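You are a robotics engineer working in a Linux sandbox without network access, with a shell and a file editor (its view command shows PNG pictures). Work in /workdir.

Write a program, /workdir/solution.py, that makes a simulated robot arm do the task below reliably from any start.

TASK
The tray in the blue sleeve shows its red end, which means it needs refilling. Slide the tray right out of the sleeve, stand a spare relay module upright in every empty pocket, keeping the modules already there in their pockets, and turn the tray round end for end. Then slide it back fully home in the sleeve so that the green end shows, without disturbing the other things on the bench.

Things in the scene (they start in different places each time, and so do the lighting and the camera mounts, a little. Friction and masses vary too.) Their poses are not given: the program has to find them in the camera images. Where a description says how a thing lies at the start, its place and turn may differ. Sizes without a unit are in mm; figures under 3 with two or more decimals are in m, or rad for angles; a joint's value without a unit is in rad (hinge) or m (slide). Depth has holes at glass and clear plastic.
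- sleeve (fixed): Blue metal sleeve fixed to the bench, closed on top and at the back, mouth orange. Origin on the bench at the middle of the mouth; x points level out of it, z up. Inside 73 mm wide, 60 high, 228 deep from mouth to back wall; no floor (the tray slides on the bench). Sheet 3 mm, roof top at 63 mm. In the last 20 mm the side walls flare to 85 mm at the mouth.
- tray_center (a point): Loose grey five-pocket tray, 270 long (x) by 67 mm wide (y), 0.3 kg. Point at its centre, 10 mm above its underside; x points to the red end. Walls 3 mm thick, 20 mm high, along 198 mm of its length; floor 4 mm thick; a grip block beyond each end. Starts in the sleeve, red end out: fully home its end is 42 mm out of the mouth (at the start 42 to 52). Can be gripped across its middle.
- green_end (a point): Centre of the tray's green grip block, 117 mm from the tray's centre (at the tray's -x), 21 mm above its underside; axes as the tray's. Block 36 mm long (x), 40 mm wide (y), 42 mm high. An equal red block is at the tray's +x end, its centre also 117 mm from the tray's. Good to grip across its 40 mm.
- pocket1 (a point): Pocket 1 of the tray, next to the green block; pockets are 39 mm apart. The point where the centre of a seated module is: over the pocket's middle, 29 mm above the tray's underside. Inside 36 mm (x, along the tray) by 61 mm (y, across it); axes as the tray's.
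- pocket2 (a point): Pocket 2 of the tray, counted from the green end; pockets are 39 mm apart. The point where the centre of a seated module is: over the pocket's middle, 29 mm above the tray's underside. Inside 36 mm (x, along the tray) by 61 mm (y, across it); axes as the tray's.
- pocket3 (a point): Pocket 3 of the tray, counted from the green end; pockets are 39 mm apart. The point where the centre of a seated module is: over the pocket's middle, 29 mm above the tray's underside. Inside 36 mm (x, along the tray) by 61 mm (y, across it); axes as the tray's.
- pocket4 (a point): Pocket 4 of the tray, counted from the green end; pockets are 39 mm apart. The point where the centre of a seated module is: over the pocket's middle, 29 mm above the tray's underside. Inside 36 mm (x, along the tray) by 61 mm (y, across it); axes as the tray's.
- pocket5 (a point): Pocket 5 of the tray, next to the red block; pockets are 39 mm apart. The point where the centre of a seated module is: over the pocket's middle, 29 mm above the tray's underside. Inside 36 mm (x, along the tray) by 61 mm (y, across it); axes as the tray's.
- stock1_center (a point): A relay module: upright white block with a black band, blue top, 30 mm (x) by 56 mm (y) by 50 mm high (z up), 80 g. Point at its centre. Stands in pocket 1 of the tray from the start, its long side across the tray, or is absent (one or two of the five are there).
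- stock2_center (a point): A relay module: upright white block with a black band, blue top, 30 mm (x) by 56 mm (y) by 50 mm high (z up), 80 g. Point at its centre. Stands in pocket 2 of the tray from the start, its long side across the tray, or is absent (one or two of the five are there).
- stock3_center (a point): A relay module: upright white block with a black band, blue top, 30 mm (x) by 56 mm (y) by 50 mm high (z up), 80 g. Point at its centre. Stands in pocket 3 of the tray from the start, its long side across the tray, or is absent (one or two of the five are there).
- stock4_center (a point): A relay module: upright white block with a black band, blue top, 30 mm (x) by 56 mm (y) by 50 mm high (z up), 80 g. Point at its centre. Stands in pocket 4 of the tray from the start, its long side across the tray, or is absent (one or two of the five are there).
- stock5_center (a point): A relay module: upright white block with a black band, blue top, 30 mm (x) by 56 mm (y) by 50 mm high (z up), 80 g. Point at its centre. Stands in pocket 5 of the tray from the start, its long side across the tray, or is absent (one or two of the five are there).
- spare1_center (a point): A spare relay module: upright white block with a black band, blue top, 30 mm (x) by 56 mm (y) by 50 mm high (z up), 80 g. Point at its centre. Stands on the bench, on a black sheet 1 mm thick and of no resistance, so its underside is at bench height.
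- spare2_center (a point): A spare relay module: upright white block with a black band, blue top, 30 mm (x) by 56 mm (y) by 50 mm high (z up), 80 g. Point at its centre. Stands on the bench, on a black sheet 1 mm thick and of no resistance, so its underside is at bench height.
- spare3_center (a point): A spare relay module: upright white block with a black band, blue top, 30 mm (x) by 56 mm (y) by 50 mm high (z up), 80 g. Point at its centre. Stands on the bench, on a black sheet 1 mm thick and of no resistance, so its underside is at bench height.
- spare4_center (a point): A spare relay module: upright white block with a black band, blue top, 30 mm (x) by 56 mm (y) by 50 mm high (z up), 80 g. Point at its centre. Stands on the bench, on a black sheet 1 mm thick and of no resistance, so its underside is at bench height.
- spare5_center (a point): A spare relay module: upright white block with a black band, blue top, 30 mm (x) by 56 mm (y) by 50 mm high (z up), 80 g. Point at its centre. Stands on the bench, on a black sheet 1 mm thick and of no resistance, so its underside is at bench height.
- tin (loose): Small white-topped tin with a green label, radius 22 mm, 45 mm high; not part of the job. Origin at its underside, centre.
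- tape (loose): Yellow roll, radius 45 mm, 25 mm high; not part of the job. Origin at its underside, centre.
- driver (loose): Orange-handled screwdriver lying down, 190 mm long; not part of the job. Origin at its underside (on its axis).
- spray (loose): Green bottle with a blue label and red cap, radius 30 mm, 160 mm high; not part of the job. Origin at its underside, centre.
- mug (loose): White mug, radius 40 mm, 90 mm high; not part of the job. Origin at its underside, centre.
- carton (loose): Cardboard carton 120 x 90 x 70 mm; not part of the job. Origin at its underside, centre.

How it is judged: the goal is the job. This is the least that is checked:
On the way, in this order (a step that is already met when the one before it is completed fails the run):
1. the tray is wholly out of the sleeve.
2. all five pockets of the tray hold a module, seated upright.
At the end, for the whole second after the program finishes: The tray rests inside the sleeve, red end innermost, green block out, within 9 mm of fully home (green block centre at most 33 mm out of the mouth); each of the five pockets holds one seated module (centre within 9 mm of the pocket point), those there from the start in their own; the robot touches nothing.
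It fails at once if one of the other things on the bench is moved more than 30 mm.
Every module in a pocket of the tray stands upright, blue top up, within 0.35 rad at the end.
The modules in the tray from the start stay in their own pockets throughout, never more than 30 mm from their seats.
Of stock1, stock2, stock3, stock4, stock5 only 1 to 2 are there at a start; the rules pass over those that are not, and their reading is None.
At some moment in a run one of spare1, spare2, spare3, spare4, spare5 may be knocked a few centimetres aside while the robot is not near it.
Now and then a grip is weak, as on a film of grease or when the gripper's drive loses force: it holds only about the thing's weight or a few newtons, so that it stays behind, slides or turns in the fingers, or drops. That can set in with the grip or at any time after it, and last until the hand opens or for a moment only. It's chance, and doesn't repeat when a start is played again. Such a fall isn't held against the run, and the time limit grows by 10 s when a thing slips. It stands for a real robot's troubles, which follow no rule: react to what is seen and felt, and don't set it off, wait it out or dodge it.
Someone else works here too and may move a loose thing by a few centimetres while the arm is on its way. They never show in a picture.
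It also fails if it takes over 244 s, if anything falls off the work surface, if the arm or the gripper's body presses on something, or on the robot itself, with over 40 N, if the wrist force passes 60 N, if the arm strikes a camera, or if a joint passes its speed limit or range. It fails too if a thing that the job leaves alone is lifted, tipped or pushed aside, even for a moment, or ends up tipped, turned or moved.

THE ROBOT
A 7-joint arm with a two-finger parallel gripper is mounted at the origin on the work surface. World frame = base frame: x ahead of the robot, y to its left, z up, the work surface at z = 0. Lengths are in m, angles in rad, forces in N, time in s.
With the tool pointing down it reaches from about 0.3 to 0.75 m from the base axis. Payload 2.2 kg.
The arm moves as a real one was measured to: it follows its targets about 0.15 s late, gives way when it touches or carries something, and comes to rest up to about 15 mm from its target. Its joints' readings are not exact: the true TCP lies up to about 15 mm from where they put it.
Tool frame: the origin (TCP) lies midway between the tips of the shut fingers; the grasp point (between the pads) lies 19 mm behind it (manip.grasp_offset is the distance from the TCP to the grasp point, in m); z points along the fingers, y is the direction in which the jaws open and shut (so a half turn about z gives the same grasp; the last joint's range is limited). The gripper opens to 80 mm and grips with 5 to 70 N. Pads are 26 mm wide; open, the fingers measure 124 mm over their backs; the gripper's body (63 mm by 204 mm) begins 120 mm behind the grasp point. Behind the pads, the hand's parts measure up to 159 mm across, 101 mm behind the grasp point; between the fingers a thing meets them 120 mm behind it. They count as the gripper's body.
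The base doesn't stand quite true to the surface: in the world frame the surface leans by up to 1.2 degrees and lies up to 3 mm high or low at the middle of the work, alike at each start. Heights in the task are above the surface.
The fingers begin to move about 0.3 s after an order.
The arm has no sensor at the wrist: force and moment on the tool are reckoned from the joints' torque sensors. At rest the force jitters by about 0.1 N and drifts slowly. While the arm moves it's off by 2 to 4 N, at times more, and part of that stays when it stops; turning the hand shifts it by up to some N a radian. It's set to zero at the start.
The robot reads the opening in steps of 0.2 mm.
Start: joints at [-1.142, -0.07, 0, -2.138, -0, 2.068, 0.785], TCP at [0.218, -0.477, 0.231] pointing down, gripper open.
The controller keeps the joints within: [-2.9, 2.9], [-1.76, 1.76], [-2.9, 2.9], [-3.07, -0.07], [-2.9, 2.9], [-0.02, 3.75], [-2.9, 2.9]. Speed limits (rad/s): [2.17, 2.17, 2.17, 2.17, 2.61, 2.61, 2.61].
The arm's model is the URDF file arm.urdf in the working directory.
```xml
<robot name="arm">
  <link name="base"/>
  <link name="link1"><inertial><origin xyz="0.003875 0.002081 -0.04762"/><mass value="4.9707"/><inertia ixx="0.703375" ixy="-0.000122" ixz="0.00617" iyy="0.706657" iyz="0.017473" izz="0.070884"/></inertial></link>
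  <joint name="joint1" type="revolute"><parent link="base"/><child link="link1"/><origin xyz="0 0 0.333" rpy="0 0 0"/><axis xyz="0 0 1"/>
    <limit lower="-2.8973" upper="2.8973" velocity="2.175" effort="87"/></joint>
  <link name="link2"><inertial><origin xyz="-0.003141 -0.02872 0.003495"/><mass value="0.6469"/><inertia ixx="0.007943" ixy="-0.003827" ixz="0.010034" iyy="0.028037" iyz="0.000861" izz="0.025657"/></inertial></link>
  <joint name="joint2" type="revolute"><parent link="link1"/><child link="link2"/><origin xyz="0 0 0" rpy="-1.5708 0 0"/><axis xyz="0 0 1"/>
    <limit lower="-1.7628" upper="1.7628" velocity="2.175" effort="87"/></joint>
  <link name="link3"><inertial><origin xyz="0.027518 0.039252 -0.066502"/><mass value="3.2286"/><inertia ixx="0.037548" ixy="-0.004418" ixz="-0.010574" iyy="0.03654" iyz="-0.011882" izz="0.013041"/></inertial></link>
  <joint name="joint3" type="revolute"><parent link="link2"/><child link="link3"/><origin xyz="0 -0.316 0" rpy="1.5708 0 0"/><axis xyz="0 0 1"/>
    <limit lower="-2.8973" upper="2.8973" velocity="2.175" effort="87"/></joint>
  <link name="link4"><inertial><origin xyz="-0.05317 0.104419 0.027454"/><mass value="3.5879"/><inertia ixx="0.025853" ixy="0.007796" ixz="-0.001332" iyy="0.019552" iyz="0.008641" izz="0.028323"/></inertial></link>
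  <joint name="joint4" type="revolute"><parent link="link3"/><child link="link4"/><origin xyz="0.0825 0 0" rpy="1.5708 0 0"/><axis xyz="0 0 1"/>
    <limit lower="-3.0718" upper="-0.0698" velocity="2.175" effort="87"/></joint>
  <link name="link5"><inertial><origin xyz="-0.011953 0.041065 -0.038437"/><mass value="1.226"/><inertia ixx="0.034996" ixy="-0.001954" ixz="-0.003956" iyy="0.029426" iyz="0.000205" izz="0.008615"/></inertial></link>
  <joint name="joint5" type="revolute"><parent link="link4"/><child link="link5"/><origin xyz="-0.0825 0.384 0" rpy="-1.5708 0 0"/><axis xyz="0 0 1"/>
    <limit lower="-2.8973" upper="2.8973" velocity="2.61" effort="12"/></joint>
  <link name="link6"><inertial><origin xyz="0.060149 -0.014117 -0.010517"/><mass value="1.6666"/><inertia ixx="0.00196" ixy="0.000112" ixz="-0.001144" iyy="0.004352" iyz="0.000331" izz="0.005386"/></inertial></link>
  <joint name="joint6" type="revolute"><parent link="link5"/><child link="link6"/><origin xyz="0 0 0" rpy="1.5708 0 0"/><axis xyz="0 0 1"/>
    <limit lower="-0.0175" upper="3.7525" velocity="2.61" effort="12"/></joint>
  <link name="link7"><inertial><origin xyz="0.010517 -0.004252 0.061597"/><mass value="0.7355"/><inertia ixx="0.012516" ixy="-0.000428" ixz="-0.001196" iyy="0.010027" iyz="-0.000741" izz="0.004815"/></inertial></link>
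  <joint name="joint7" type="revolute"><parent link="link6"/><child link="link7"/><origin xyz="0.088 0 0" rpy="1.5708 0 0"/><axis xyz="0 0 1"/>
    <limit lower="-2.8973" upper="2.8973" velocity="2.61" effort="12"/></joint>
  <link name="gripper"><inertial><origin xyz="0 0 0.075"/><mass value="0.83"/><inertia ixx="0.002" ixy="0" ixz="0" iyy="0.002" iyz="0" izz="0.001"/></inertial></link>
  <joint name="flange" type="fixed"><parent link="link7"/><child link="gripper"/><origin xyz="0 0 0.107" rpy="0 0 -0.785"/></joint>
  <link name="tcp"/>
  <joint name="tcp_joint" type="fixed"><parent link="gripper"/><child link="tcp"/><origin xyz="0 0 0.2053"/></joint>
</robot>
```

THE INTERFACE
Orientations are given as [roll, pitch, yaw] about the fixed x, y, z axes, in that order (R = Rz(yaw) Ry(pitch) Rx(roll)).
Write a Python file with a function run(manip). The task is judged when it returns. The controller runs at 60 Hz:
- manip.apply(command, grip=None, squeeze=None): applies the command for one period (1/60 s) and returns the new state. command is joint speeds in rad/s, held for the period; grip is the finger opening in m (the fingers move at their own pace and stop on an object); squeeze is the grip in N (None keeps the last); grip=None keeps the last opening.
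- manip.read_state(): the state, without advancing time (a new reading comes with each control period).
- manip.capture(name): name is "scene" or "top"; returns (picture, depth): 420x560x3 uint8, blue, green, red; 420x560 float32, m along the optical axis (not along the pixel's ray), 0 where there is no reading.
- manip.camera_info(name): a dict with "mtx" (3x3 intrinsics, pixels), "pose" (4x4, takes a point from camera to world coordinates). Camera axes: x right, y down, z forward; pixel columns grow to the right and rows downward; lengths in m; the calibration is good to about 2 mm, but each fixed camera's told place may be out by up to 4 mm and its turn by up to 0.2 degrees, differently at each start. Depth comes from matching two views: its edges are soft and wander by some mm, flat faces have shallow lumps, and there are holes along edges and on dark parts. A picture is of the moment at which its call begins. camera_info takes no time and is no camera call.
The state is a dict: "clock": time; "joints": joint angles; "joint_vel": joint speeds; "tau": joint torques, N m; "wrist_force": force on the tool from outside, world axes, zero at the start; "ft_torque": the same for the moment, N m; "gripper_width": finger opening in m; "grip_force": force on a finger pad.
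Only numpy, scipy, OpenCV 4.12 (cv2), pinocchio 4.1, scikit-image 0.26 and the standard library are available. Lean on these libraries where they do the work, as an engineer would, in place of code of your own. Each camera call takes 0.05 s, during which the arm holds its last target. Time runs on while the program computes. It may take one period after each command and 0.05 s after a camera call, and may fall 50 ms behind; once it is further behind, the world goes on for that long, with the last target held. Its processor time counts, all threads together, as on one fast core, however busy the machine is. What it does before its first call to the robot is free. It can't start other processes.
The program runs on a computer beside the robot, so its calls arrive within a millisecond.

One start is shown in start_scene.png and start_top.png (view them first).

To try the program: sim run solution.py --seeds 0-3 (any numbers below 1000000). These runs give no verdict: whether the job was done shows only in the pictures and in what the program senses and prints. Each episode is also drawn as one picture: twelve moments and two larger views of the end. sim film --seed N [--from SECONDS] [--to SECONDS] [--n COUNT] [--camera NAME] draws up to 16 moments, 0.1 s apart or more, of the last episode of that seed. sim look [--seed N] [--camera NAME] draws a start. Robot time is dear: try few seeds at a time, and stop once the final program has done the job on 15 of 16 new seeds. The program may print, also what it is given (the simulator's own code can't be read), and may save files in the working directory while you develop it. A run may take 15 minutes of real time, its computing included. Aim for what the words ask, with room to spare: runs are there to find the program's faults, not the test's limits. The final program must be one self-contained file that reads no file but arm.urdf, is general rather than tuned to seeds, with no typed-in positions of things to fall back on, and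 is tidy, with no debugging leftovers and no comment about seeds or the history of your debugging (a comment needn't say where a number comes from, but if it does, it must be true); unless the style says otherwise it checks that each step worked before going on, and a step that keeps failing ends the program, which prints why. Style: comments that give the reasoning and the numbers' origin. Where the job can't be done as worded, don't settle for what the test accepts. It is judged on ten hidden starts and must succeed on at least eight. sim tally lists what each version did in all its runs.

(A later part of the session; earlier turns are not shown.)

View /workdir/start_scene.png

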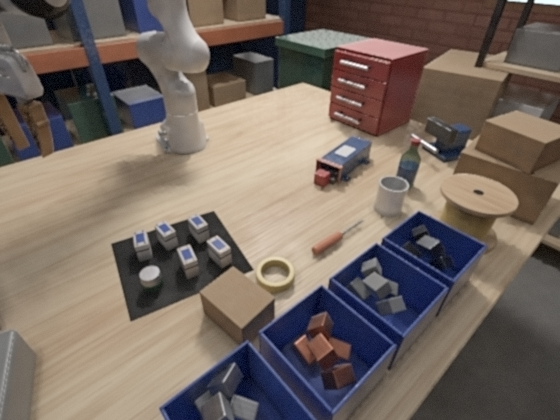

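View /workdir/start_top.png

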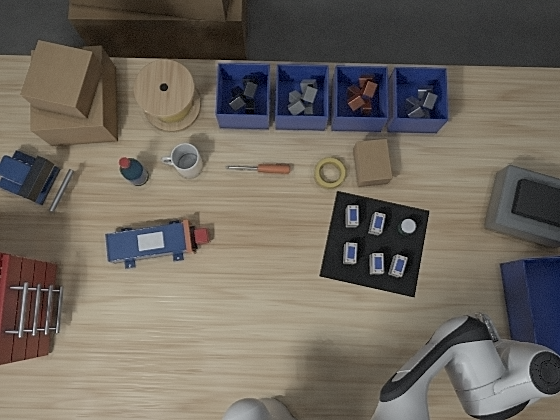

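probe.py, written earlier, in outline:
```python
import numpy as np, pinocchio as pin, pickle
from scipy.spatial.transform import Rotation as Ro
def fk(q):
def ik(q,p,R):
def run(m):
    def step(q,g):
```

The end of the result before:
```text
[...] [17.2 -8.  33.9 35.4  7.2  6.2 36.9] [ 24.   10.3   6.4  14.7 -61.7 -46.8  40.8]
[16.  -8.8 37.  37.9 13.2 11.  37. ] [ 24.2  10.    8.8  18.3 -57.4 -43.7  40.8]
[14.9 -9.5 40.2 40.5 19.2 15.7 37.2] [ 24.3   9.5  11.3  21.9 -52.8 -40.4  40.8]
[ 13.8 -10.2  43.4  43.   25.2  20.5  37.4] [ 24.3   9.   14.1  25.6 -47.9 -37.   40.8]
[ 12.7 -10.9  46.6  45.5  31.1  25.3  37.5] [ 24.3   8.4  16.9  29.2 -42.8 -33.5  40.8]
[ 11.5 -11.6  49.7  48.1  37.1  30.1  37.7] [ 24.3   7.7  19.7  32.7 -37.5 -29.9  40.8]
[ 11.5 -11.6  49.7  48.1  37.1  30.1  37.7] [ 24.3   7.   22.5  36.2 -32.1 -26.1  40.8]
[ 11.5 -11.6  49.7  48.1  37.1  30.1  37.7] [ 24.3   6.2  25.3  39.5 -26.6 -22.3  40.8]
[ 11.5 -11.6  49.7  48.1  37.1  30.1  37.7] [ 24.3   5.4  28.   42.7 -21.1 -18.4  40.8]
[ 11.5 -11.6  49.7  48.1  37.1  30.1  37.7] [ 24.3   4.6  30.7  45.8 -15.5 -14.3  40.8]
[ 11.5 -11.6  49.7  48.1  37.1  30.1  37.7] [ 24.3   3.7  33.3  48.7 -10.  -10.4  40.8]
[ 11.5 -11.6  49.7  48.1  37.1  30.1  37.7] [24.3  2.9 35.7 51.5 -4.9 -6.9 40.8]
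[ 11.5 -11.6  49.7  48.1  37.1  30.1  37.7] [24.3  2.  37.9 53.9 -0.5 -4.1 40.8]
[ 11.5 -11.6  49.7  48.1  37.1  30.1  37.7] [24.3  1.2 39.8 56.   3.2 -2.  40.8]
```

```bash
cd /workdir; cat > idn2.py <<'E'
import pickle,numpy as np,pinocchio as pin,sys
from probe import M,D,F
np.set_printoptions(linewidth=200,suppress=True,precision=3)
logs=[pickle.load(open('data/dyn0.3047.pkl','rb')),pickle.load(open('data/probe2.pkl','rb'))[0][:900]]
pre=[]
for log in logs:
  qt=np.array([l[0] for l in log]);q=np.array([l[1]['joints'] for l in log]);v=np.gradient(q,1/60,axis=0)
  pre.append((qt,q,np.array([pin.crba(M,D,x).copy() for x in q]),np.array([pin.computeFrameJacobian(M,D,x,M.getFrameId(sys.argv[1]),pin.LOCAL_WORLD_ALIGNED) for x in q]),np.array([pin.rnea(M,D,x,y,0*x).copy()-pin.computeGeneralizedGravity(M,D,x) for x,y in zip(q,v)])))
def sim(P):
  out=[];B=len(P);I=np.eye(7)
  for qt,qm,Ms,Js,C in pre:
    n=np.arange(len(qm)*2)/2-.5
    QD=np.array([[np.interp(n-p[0],np.arange(len(qm)),qt[:,j]) for j in range(7)] for p in P]).transpose(2,0,1)
    q=np.tile(qm[0],(B,1));v=q*0;h=1/120;f=q*0
    for i in range(len(qm)):
      J=Js[i];A=J[:3].T@J[:3];Bm=J[3:].T@J[3:]
      K=P[:,1,None,None]*A+P[:,2,None,None]*Bm+P[:,20:27,None]*I
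      Dm=P[:,3,None,None]*A+P[:,4,None,None]*Bm+P[:,12:19,None]*I
      Mm=Ms[i]+P[:,19,None,None]*I;W=np.linalg.inv(Mm+h*Dm)
      for s in range(2):
        v=(W@(Mm@v[...,None]+h*(K@(QD[2*i+s]-q)[...,None]+(f-C[i]+P[:,27:34])[...,None])))[...,0]
        for _ in range(4):
          for j in range(7):
            g=np.clip(f[:,j]-v[:,j]/W[:,j,j]/h,-P[:,5+j],P[:,5+j]);v=v+W[:,j]*(h*(g-f[:,j]))[:,None];f[:,j]=g
        q=q+h*v
      out.append(q-qm[i])
  return np.concatenate(out,1)
p=np.r_[4,500,15,37,2,.9,1.1,.8,.9,.7,.6,.35,4,6,5,5,3,2,1,.1,40,30,50,25,35,25,10.,np.zeros(7)]
sc=np.maximum(abs(p),.1)
for it in range(14):
  R=sim(np.vstack([p,p+np.diag(sc*.01)]));J=(R[1:]-R[0]).T/.01
  p=p-sc*np.clip(np.linalg.solve(J.T@J+1e-4*np.eye(len(p)),J.T@R[0]),-.3,.3)
print(sys.argv[1],R[0].std()*1e3,p[:5],'F',p[5:12],'D',p[12:19],p[19],'K',p[20:27],p[27:])
E
for f in gripper tcp link7; do OMP_NUM_THREADS=1 python3 idn2.py $f & done; wait
```

```text
gripper 1.1311185336944312 [  4.509 741.249  14.219  35.91    1.85 ] F [0.889 1.494 0.698 0.653 0.82  0.796 0.342] D [5.277 5.023 5.737 6.203 2.906 1.643 1.052] 0.024593697088674094 K [38.26  24.934 43.655 27.768 30.198 19.948  8.828] [ 0.121  0.42   0.19  -0.42  -0.048 -0.148  0.037]
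tcp 2.78601966676217 [  4.424 591.383  23.413  26.913   3.879] F [1.246 1.413 0.903 0.616 3.554 1.318 0.771] D [ 7.836  8.015  7.497 10.989 15.6    1.784  3.037] 0.06351560661251304 K [ 61.34   43.306  50.176  62.553 166.318  20.262  30.317] [ 0.114  0.42   0.231 -0.42  -0.197 -0.266  0.08 ]
link7 2.649635997232031 [  4.545 892.861  20.417  50.177   2.151] F [0.73  1.541 0.52  0.55  1.528 0.674 0.305] D [4.275 5.054 4.676 0.601 6.889 1.258 0.396] 0.012813417028515538 K [ 33.045  57.321  32.605 -31.626  70.594  16.598   0.286] [ 0.134  0.42   0.19  -0.42  -0.128 -0.232  0.029]
```

```bash
cd /workdir; python3 - <<'E'
s=open('idn2.py').read()
s=s.replace("[0][:900]","[0]").replace("sc=np.maximum(abs(p),.1)","p=np.r_[p,np.zeros(7)];sc=np.maximum(abs(p),.5);sc[34:]=.02;sc[20:27]=1e-9;sc[1:3]=1e-9")
s=s.replace("-P[:,5+j],P[:,5+j]","-FF[:,j],FF[:,j]").replace("      J=Js[i];","      FF=P[:,5:12]+P[:,34:]*abs(pin.computeGeneralizedGravity(M,D,qm[i]));J=Js[i];")
s+="\nprint([r.reshape(-1,7).std(0)*1e3 for r in np.array_split(R[0].reshape(-1,7),6)])"
open('idn3.py','w').write(s)
E
OMP_NUM_THREADS=1 python3 idn3.py gripper
```

```text
gripper 1.2883930560050456 [  3.723 500.     15.     23.063   2.133] F [0.967 0.875 0.808 0.369 0.919 1.126 0.362] D [6.367 5.284 6.59  6.145 3.75  2.514 1.34 ] 0.0531668507978902 K [40. 30. 50. 25. 35. 25. 10.] [ 0.046  0.714  0.097 -0.647 -0.066 -0.236  0.038  0.     0.016 -0.03   0.011 -0.001 -0.084  0.002]
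[array([1.257, 1.822, 1.548, 0.947, 0.799, 2.334, 1.249]), array([1.494, 1.346, 1.426, 1.06 , 1.385, 3.029, 1.468]), array([0.377, 1.141, 0.925, 0.972, 0.002, 1.702, 0.756]), array([0.275, 1.354, 0.648, 0.761, 0.002, 0.448, 0.246]), array([0.462, 0.48 , 0.933, 0.606, 0.002, 3.013, 0.556]), array([0.273, 0.285, 0.283, 0.438, 0.002, 1.241, 0.528])]
```

```bash
cd /workdir; sed -i 's/np.r_\[4,500/np.r_[4,750/; s/sc\[34:\]=.02/sc[34:]=1e-9/' idn3.py; OMP_NUM_THREADS=1 python3 idn3.py gripper; for s in 10 11 12 13 14 15 16 17 18 19 20 21; do sim look --seed $s --camera top; done | tail -3
```

```text
gripper 0.7920676215723135 [  4.63  750.     15.     33.869   1.967] F [0.974 1.614 0.772 0.696 0.925 0.873 0.37 ] D [5.626 5.16  6.353 6.046 3.271 2.152 1.136] 0.021447630376739094 K [40. 30. 50. 25. 35. 25. 10.] [ 0.111  1.023  0.178 -0.959 -0.057 -0.296  0.04   0.     0.    -0.    -0.     0.    -0.     0.   ]
[array([0.544, 0.756, 0.68 , 0.693, 0.319, 0.863, 0.611]), array([0.673, 0.951, 0.591, 0.674, 0.548, 1.027, 0.65 ]), array([0.429, 0.852, 0.313, 0.678, 0.002, 0.745, 0.33 ]), array([0.139, 0.406, 0.08 , 0.617, 0.002, 0.194, 0.208]), array([0.336, 0.883, 0.287, 0.705, 0.002, 1.697, 0.311]), array([0.012, 0.261, 0.084, 0.124, 0.002, 0.742, 0.169])]
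picture: /workdir/pics/look_10.png
picture: /workdir/pics/look_11.png
picture: /workdir/pics/look_12.png
```

```bash
cd /workdir; ls pics; python3 - <<'E'
import cv2,numpy as np,glob
fs=sorted(glob.glob('pics/look_*'),key=lambda s:int(s[10:-4]))
ims=[cv2.resize(cv2.imread(f),(560,420))[110:380] for f in fs[:12]];print(cv2.imread(fs[0]).shape)
cv2.imwrite('pics/a.png',np.vstack([np.hstack(ims[i:i+3]) for i in range(0,12,3)]))
o=[]
for i in (3,6):
  d=np.load(f'data/seed{i}.npz')
  o.append(cv2.resize(d['top_rgb'].mean(0).astype('u1')[200:290,95:420],None,fx=6,fy=6,interpolation=cv2.INTER_NEAREST))
  im=d['top_rgb'].mean(0)[200:290,95:420];c=np.clip(128+2*(im[...,0]-im[...,2]),0,255).astype('u1')
  o.append(cv2.resize(cv2.merge([c]*3),None,fx=6,fy=6,interpolation=cv2.INTER_NEAREST))
cv2.imwrite('pics/b.png',np.vstack(o))
E
```

View /workdir/pics/a.png

View /workdir/pics/b.png

```text
a.png
film_11_1.png
film_11_2.png
film_9_0.png
look_1.png
look_10.png
look_11.png
look_12.png
look_2.png
look_3.png
look_4.png
look_5.png
look_6.png
look_7.png
look_8.png
look_9.png
part_0_0.png
scene.png
top.png
(420, 560, 3)
```

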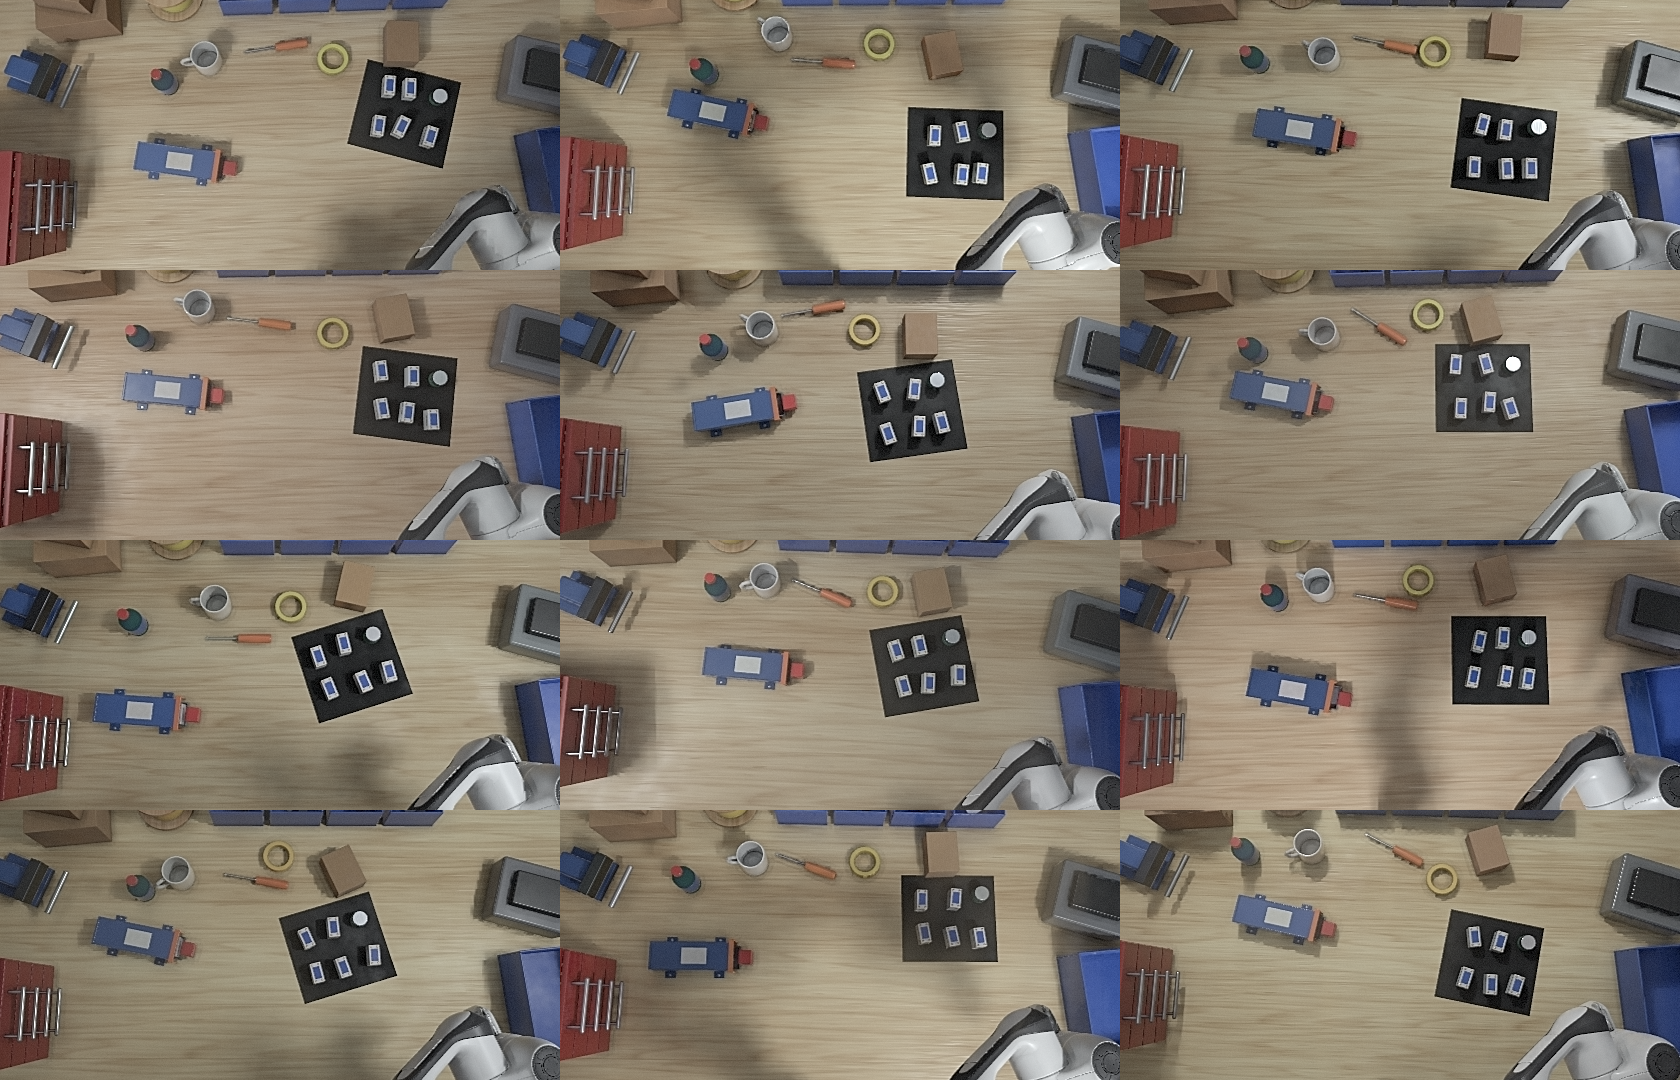

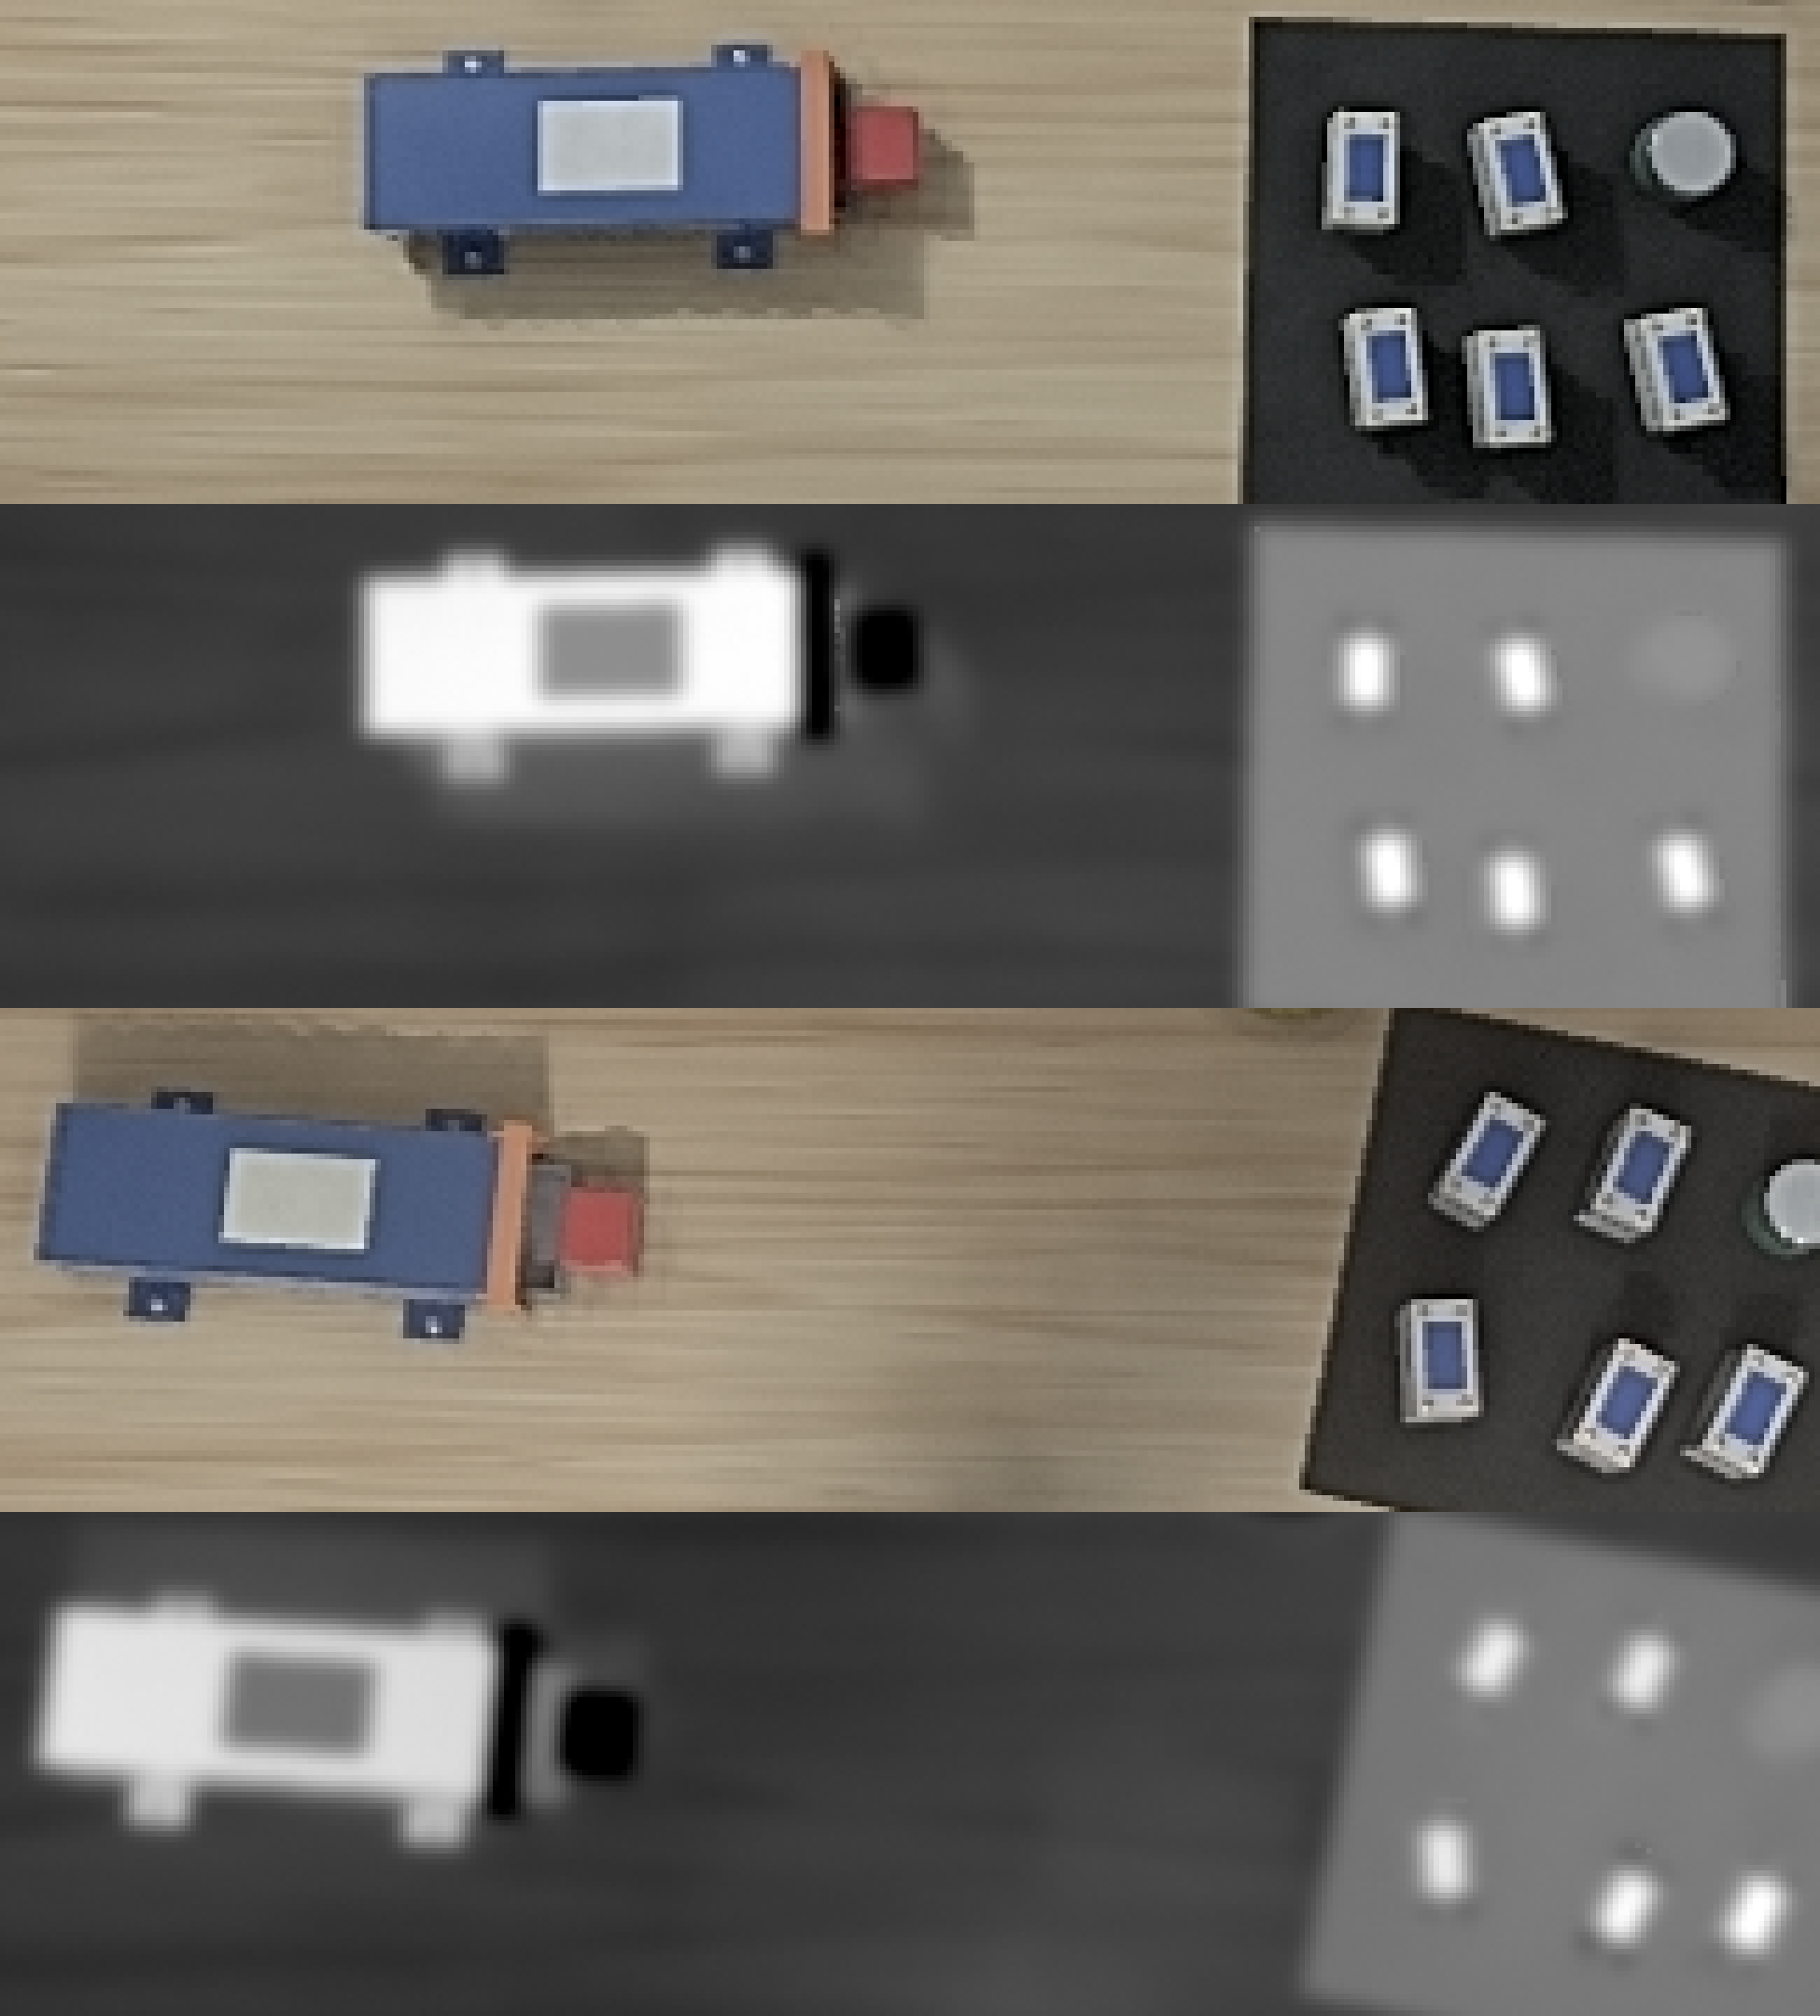

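```bash
cd /workdir; rm data/probe.pkl; cat > vis0.py <<'E'
import numpy as np,cv2,warnings
from scipy.optimize import least_squares
from scipy.special import ndtr
warnings.simplefilter('ignore');np.set_printoptions(linewidth=200,suppress=True,precision=2)
class V:
    def __init__(s,d,n,B=np.eye(4)):
        s.z=z=np.nanmean(np.where(d[n+'_d']>0,d[n+'_d'],np.nan),0);s.K=K=d[n+'_K'];s.T=T=B@d[n+'_T'];s.rgb=d[n+'_rgb'].mean(0)
        v,u=np.mgrid[:420,:560]
        s.P=np.stack([(u-K[0,2])/K[0,0]*z,(v-K[1,2])/K[1,1]*z,z],-1)@T[:3,:3].T+T[:3,3]
    def pr(s,p):
        c=(p-s.T[:3,3])@s.T[:3,:3]@s.K.T;return c[...,:2]/c[...,2:]
def plane(v):
    P=v.P.reshape(-1,3);P=P[(abs(P[:,0]-.5)<.25)&(abs(P[:,1])<.45)&(abs(P[:,2])<.03)];A=np.c_[P[:,0]-.5,P[:,1],np.ones(len(P))];k=np.ones(len(P),bool)
    for t in (.01,.005,.004,.004):
        c=np.linalg.lstsq(A[k],P[k,2])[0];k=abs(A@c-P[:,2])<t
    return c
def rect(x,a,b,z,ox=0):
    c,s=np.cos(x[2]),np.sin(x[2]);p=np.array([[-a,-b],[a,-b],[a,b],[-a,b]])/2+[ox,0]
    return np.c_[p@np.array([[c,s],[-s,c]])+x[:2],np.ones(4)*z]
def dist(uv,px):
    e=np.roll(uv,-1,0)-uv;n=np.c_[e[:,1],-e[:,0]]/np.hypot(*e.T)[:,None];return px@n.T-(uv*n).sum(1)
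G=np.mgrid[:560,:420].reshape(2,-1).T
def fit(v,x,ch,size=None):
    for _ in range(2):
        px=G[dist(v.pr(rect(x,.025,.044,.05)),G).min(1)>0];c=v.rgb[px[:,1],px[:,0]]@ch
        def r(x):
            A=np.c_[ndtr(dist(v.pr(rect(x,*(size or x[3:5]),.05)),px)/x[5]).prod(1),np.ones(len(px))];return A@np.linalg.lstsq(A,c)[0]-c
        x=least_squares(r,x,x_scale=[.001,.001,.03,.001,.001,.1]).x
    return x
if __name__=='__main__':
  for i in range(8):
    d=np.load(f'data/seed{i}.npz');c=plane(V(d,'top'));print(i,c*1e3,plane(V(d,'scene'))*1e3)
    B=np.eye(4);B[:3,:3]=cv2.Rodrigues(np.array([c[1],-c[0],0]))[0];B[2,3]=c[2]-.5*c[0];B=np.linalg.inv(B)
    t,s=V(d,'top',B),V(d,'scene',B)
    m=(t.rgb[...,0]-t.rgb[...,2]>25)&(abs(t.P[...,2]-.05)<.008)
    n,l,st,_=cv2.connectedComponentsWithStats(m.astype('u1'))
    for k in range(1,n):
        p=t.P[l==k].mean(0)
        if 45<st[k,4]<160 and p[0]<.75 and abs(p[1])<.5:
            x=np.r_[p[:2],np.pi/2,.018,.034,.7];Y=np.array([.114,.587,.299]);C=np.array([1,0,-1.])
            a=fit(t,x,Y);b=fit(t,a,C,(.018,.034));e=fit(s,fit(s,a,C,(.018,.034)),Y,(.018,.034))
            px=G[dist(s.pr(rect(e,.018,.034,.05)),G).min(1)>0]
            print('  ',a*[1e3,1e3,57.3,1e3,1e3,1],'h%.1f'%(p[2]*1e3),(b-a)[:3]*[1e3,1e3,57.3],'%.2f'%b[5],(e-a)[:3]*[1e3,1e3,57.3],'%.2f'%e[5],(np.nanmean(s.P[px[:,1],px[:,0]],0)-np.r_[a[:2],.05])*1e3)
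E
python3 vis0.py
```

```text
0 [ 2.71 -8.9   1.38] [ 4.   -6.68  6.8 ]
   [483.75 411.4   76.79  33.81  44.21   0.01] h51.4 [-492.91  108.72 -345.25] -558.45 [   58.7  -2027.16   867.48] 911.76 [nan nan nan]
   [ 533.47 -349.96   89.39   18.91   33.78    0.18] h48.9 [-0.46  0.02 -0.29] 2.42 [-1.15 -0.31  1.27] 0.70 [ 3.79 -1.71  4.57]
   [ 516.4  -403.96   74.18   19.36   33.82    0.24] h49.6 [-0.27  0.11  0.07] 2.44 [-0.65 -0.66  0.71] 0.68 [ 4.83 -1.73  4.81]
   [443.48 313.52  79.63  59.07  18.     0.35] h51.0 [  5.08  -1.02 172.72] -7.22 [ -72.68   39.77 -111.4 ] 415.32 [-133.21  109.77  -44.69]
   [ 420.01 -321.06   95.35   19.28   33.81    0.21] h50.5 [-0.31 -0.18  0.79] 2.26 [-1.62 -0.54 -0.26] 0.72 [ 3.66 -2.1   4.4 ]
   [ 408.94 -393.23   83.69   19.68   34.03    0.2 ] h49.0 [-0.19 -0.02  1.88] 2.44 [-1.27 -0.98 -0.13] 0.71 [ 5.57 -2.19  5.16]
   [ 395.39 -471.6    71.92   19.65   34.27    0.19] h50.6 [-0.33 -0.07 -0.33] 2.32 [-0.67 -1.26 -1.23] 0.67 [ 5.96 -1.69  5.04]
1 [ 3.94 -4.86 -3.72] [ 4.41 -8.27 -0.52]
   [ 478.66 -269.13   82.32   19.37   33.96    0.19] h48.4 [-0.56 -0.13  0.21] 2.24 [ 0.03 -4.19 -3.14] -5.53 [ 5.22 -5.92  4.47]
   [ 461.3  -341.22   65.5    19.31   33.78    0.21] h49.1 [-0.17 -0.06  0.71] 2.30 [ 0.02 -4.04  0.95] 0.72 [ 5.33 -5.16  4.56]
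   [421.32 404.75  98.88  50.4   50.48   0.56] h52.3 [ -0.24 -10.83 838.3 ] 183.86 [2272.12  -33.7     7.51] 1627.99 [nan nan nan]
   [ 374.17 -246.17   75.1    19.4    34.16    0.15] h50.1 [-0.83 -0.07 -0.89] 2.35 [ 0.29 -3.98  0.51] -5.23 [ 6.18 -5.76  4.3 ]
   [ 342.99 -301.12   79.3    19.43   34.14    0.24] h49.7 [-0.13  0.07 -0.85] 2.34 [ 0.66 -4.07 88.52] -2.46 [-2.45 -3.55 -2.5 ]
   [ 330.15 -370.21   77.     19.54   34.23    0.19] h51.3 [-0.26 -0.04 -1.  ] 2.29 [-1.3  -4.02 -0.04] 0.71 [ 5.45 -5.14  4.95]
2 [ 4.83 -8.92 -1.55] [ 3.31 -7.13  1.05]
   [ 549.26 -320.5    86.94   19.02   33.83    0.11] h49.6 [-0.45  0.49 -0.6 ] 2.50 [-484.9   428.08 -138.67] 2771.96 [-564.99  475.96  -43.44]
   [ 545.86 -263.9    95.62   18.92   33.59    0.26] h49.7 [-0.06  0.02 -0.74] 2.43 [  -8.44    2.03 -549.02] -5.66 [-5.16  0.74  2.91]
   [ 439.69 -250.83  100.81   19.24   33.77    0.22] h49.7 [-0.11 -0.1   0.76] 2.32 [ -9.31   2.15 539.68] 0.79 [-6.49  1.26  2.24]
   [ 438.34 -316.86   99.71   19.21   33.58    0.25] h46.9 [  -0.13   -0.12 -100.27] -5.11 [  -5.55  -10.46 -999.29] -3.88 [-13.56  -9.24  -6.59]
   [ 437.42 -396.42   88.52   19.45   34.26    0.12] h49.7 [-0.27 -0.77  1.54] 2.32 [-583.53  444.98 -466.99] -9.65 [-397.44  363.7    82.96]
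3 [  3.88 -11.77   6.89] [ 5.47 -9.97  0.19]
   [ 579.5    78.19   91.   -378.21  338.63   -9.73] h53.4 [  0.46   7.   -25.95] -149.04 [1578.48   77.43 -222.  ] 2682.94 [nan nan nan]
   [489.52 235.54 168.95  85.97 150.04   0.02] h52.5 [ -0.64   9.85 239.82] 124.95 [ 0.06 -0.13 -0.07] 0.00 [  9.14 -12.01   8.23]
   [ 494.71 -195.72   88.88   18.94   32.84    0.2 ] h48.0 [ 0.2  -0.17 -0.21] 2.20 [ 9.15 -1.65 -1.19] 0.87 [ 2.15  1.7  -7.03]
   [ 494.53 -274.19  101.71   18.98   33.55    0.24] h48.6 [ -0.07  -0.02 -96.93] -4.95 [ -4.4   12.71 398.95] 171.44 [-46.36  28.68 -38.34]
   [ 395.62 -207.35   96.64   18.88   33.63    0.25] h49.2 [ 0.09 -0.11 -0.71] 2.24 [10.75 -1.18 79.31] -2.16 [ -6.75   5.8  -14.  ]
   [ 396.75 -353.89  102.29   19.23   33.53    0.25] h48.1 [ 0.04 -0.08  0.27] 2.32 [ 10.62   0.11 713.63] -4.51 [ 1.12  1.99 -7.5 ]
   [ 386.27 -269.28   95.16   19.05   33.38    0.23] h49.8 [-0.02 -0.16  0.12] 2.31 [10.35 -0.9  -0.43] 0.89 [ 1.44  1.98 -7.51]
4 [ 3.51 -8.13 -1.57] [ 2.31 -9.99  3.12]
   [ 576.31 -300.01   90.76   19.29   33.72    0.19] h50.2 [-0.86 -0.23 -1.51] 2.30 [  -5.65    1.95 -540.33] 0.62 [ 0.12 -0.28  5.73]
   [ 547.33 -370.83   91.6    19.35   33.69    0.17] h49.0 [-0.59 -0.45  1.23] 2.26 [-1101.64   -35.5    -93.44] 4946.15 [-253.85  -77.44  272.92]
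   [512.94 264.69  30.96  29.56  78.51   0.01] h51.8 [  -21.23     8.17 -5090.35] 865.54 [ 995.   -671.35 -335.01] 309.17 [nan nan nan]
   [ 465.44 -294.04   81.16   19.57   33.65    0.22] h49.2 [-0.91 -0.37 -2.22] 2.48 [  13.48   -2.61 -800.85] 1.86 [14.78 -3.4   1.06]
   [ 441.33 -361.56   70.84   19.19   33.44    0.23] h49.6 [-0.57 -0.11  0.14] 2.42 [  7.56 -10.74  82.32] -100.90 [-0.37 -9.55 -6.67]
   [ 434.9  -444.31   72.25   19.35   33.49    0.23] h50.0 [-0.72 -0.12 -1.63] 2.41 [ 786.17 -456.51  966.83] 1824.39 [nan nan nan]
5 [ 3.89 -8.66 -1.56] [  2.37 -11.14   1.2 ]
   [525.41 412.21  92.56  24.71  33.42   0.  ] h53.2 [0. 0. 0.] 0.00 [0. 0. 0.] 0.00 [ 0.09  0.03 -0.1 ]
   [ 499.89 -271.23   59.26   18.78   33.15    0.26] h47.6 [-0.22 -0.06  0.06] 2.31 [-2.89 -0.22  3.63] -4.89 [ 1.14 -1.62  3.6 ]
   [ 494.45 -338.57   71.7    19.21   33.46    0.23] h51.9 [-0.43  0.14 85.51] -4.91 [-2.96 -0.53 -0.42] 0.68 [ 2.23 -1.93  4.22]
   [287.48 569.67 -39.34 465.45  37.97   1.34] h51.6 [  4.97  10.58 -51.81] 1.22 [ 89.62 -14.46  25.83] -314.37 [ 53.86  38.27 -26.96]
   [ 400.28 -224.52   62.78   19.29   33.75    0.18] h49.3 [-0.31  0.05 -0.01] 2.22 [-3.79 -0.42  0.75] 0.87 [ 2.03 -2.2   3.69]
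   [ 385.9  -307.07   66.06   19.34   33.77    0.24] h50.2 [-0.38  0.18  1.06] 2.39 [-3.72 -1.41 -0.03] -4.26 [ 0.99 -3.26  3.59]
   [ 360.87 -369.23   75.1    19.36   33.83    0.19] h48.7 [-0.37  0.15 -0.85] 2.15 [-3.84 -1.38  0.16] 0.71 [ 2.7  -2.54  4.39]
6 [ 6.72 -9.93  3.26] [ 5.37 -7.64  2.05]
   [550.42 392.61  83.57  25.6   25.68   0.01] h51.4 [-21.89  -0.95 439.74] 605.20 [1716.65  901.81   71.34] 165.98 [nan nan nan]
   [ 544.37 -260.19   61.92   19.09   33.28    0.24] h50.1 [-0.62  0.04 -0.3 ] 2.37 [ 126.62 -171.92   -2.93] -3978.52 [  85.82 -167.54  -53.53]
   [ 539.22 -334.51   66.75   19.4    33.46    0.24] h49.2 [-0.85 -0.08 -0.1 ] 2.43 [15.29 -5.47 10.01] -177.65 [12.75 -4.94 -2.71]
   [ 443.24 -235.29   91.52   19.42   33.92    0.17] h50.5 [-0.07  0.09  2.23] 2.25 [ 50.96 -34.86 -30.84] -1091.26 [  4.44 -18.89 -42.91]
   [ 422.59 -323.98   63.47   19.22   32.78    0.22] h49.5 [-0.46 -0.05 -1.32] 2.70 [-107121.08  -22782.22   -2300.7 ] -26837.33 [nan nan nan]
   [ 420.38 -387.22   64.78   19.17   34.      0.23] h49.6 [-0.69 -0.08 -0.9 ] 2.18 [-291.56 -320.35 -688.03] -24.51 [nan nan nan]
7 [ 7.86 -9.44  1.48] [ 2.93 -8.95  1.91]
   [ 557.   -379.82   88.9    17.02   34.08    0.05] h50.3 [-0.5   0.04 -0.96] 2.34 [-1.29  2.18 -1.06] 0.72 [-0.62  1.96  0.4 ]
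   [ 548.24 -293.97   89.56   18.61   32.22    0.15] h48.3 [ 0.55 -0.12  0.18] 2.39 [-0.18  1.71 -7.05] -5.83 [ 0.14  1.74 -0.01]
   [519.94 350.27  82.56  80.49  39.47   0.12] h51.3 [ 53.93 -17.81 336.79] 137.94 [-10.56  64.92 639.6 ] 2554.77 [ 0.56 46.36 10.1 ]
   [ 455.4   381.85 -384.18   73.32   -0.      6.53] h51.6 [ 31.64  10.74 920.65] 674.65 [ 2088.02   287.77 -1121.33] 34.28 [nan nan nan]
   [ 456.65 -448.36   80.45   19.29   33.96    0.23] h50.7 [-0.11 -0.07 -0.25] 2.41 [-0.98  1.99 -0.94] -6.43 [0.54 1.7  1.11]
   [ 437.63 -383.55   94.79   19.53   33.49    0.24] h49.7 [ 0.45 -0.3  -1.28] 2.37 [-1.55  2.17 -3.45] -5.68 [-0.7   1.62  0.32]
   [389.56 311.67  -9.35 -82.03  69.75  -0.01] h52.0 [0. 0. 0.] -0.01 [0. 0. 0.] -0.01 [-62.21  74.4  -47.53]
   [ 432.53 -306.38  105.8    19.45   33.52    0.25] h48.4 [ 0.35 -0.31  0.41] 2.37 [ -1.95   2.44 -11.  ] -5.01 [-0.3   2.1   0.89]
```

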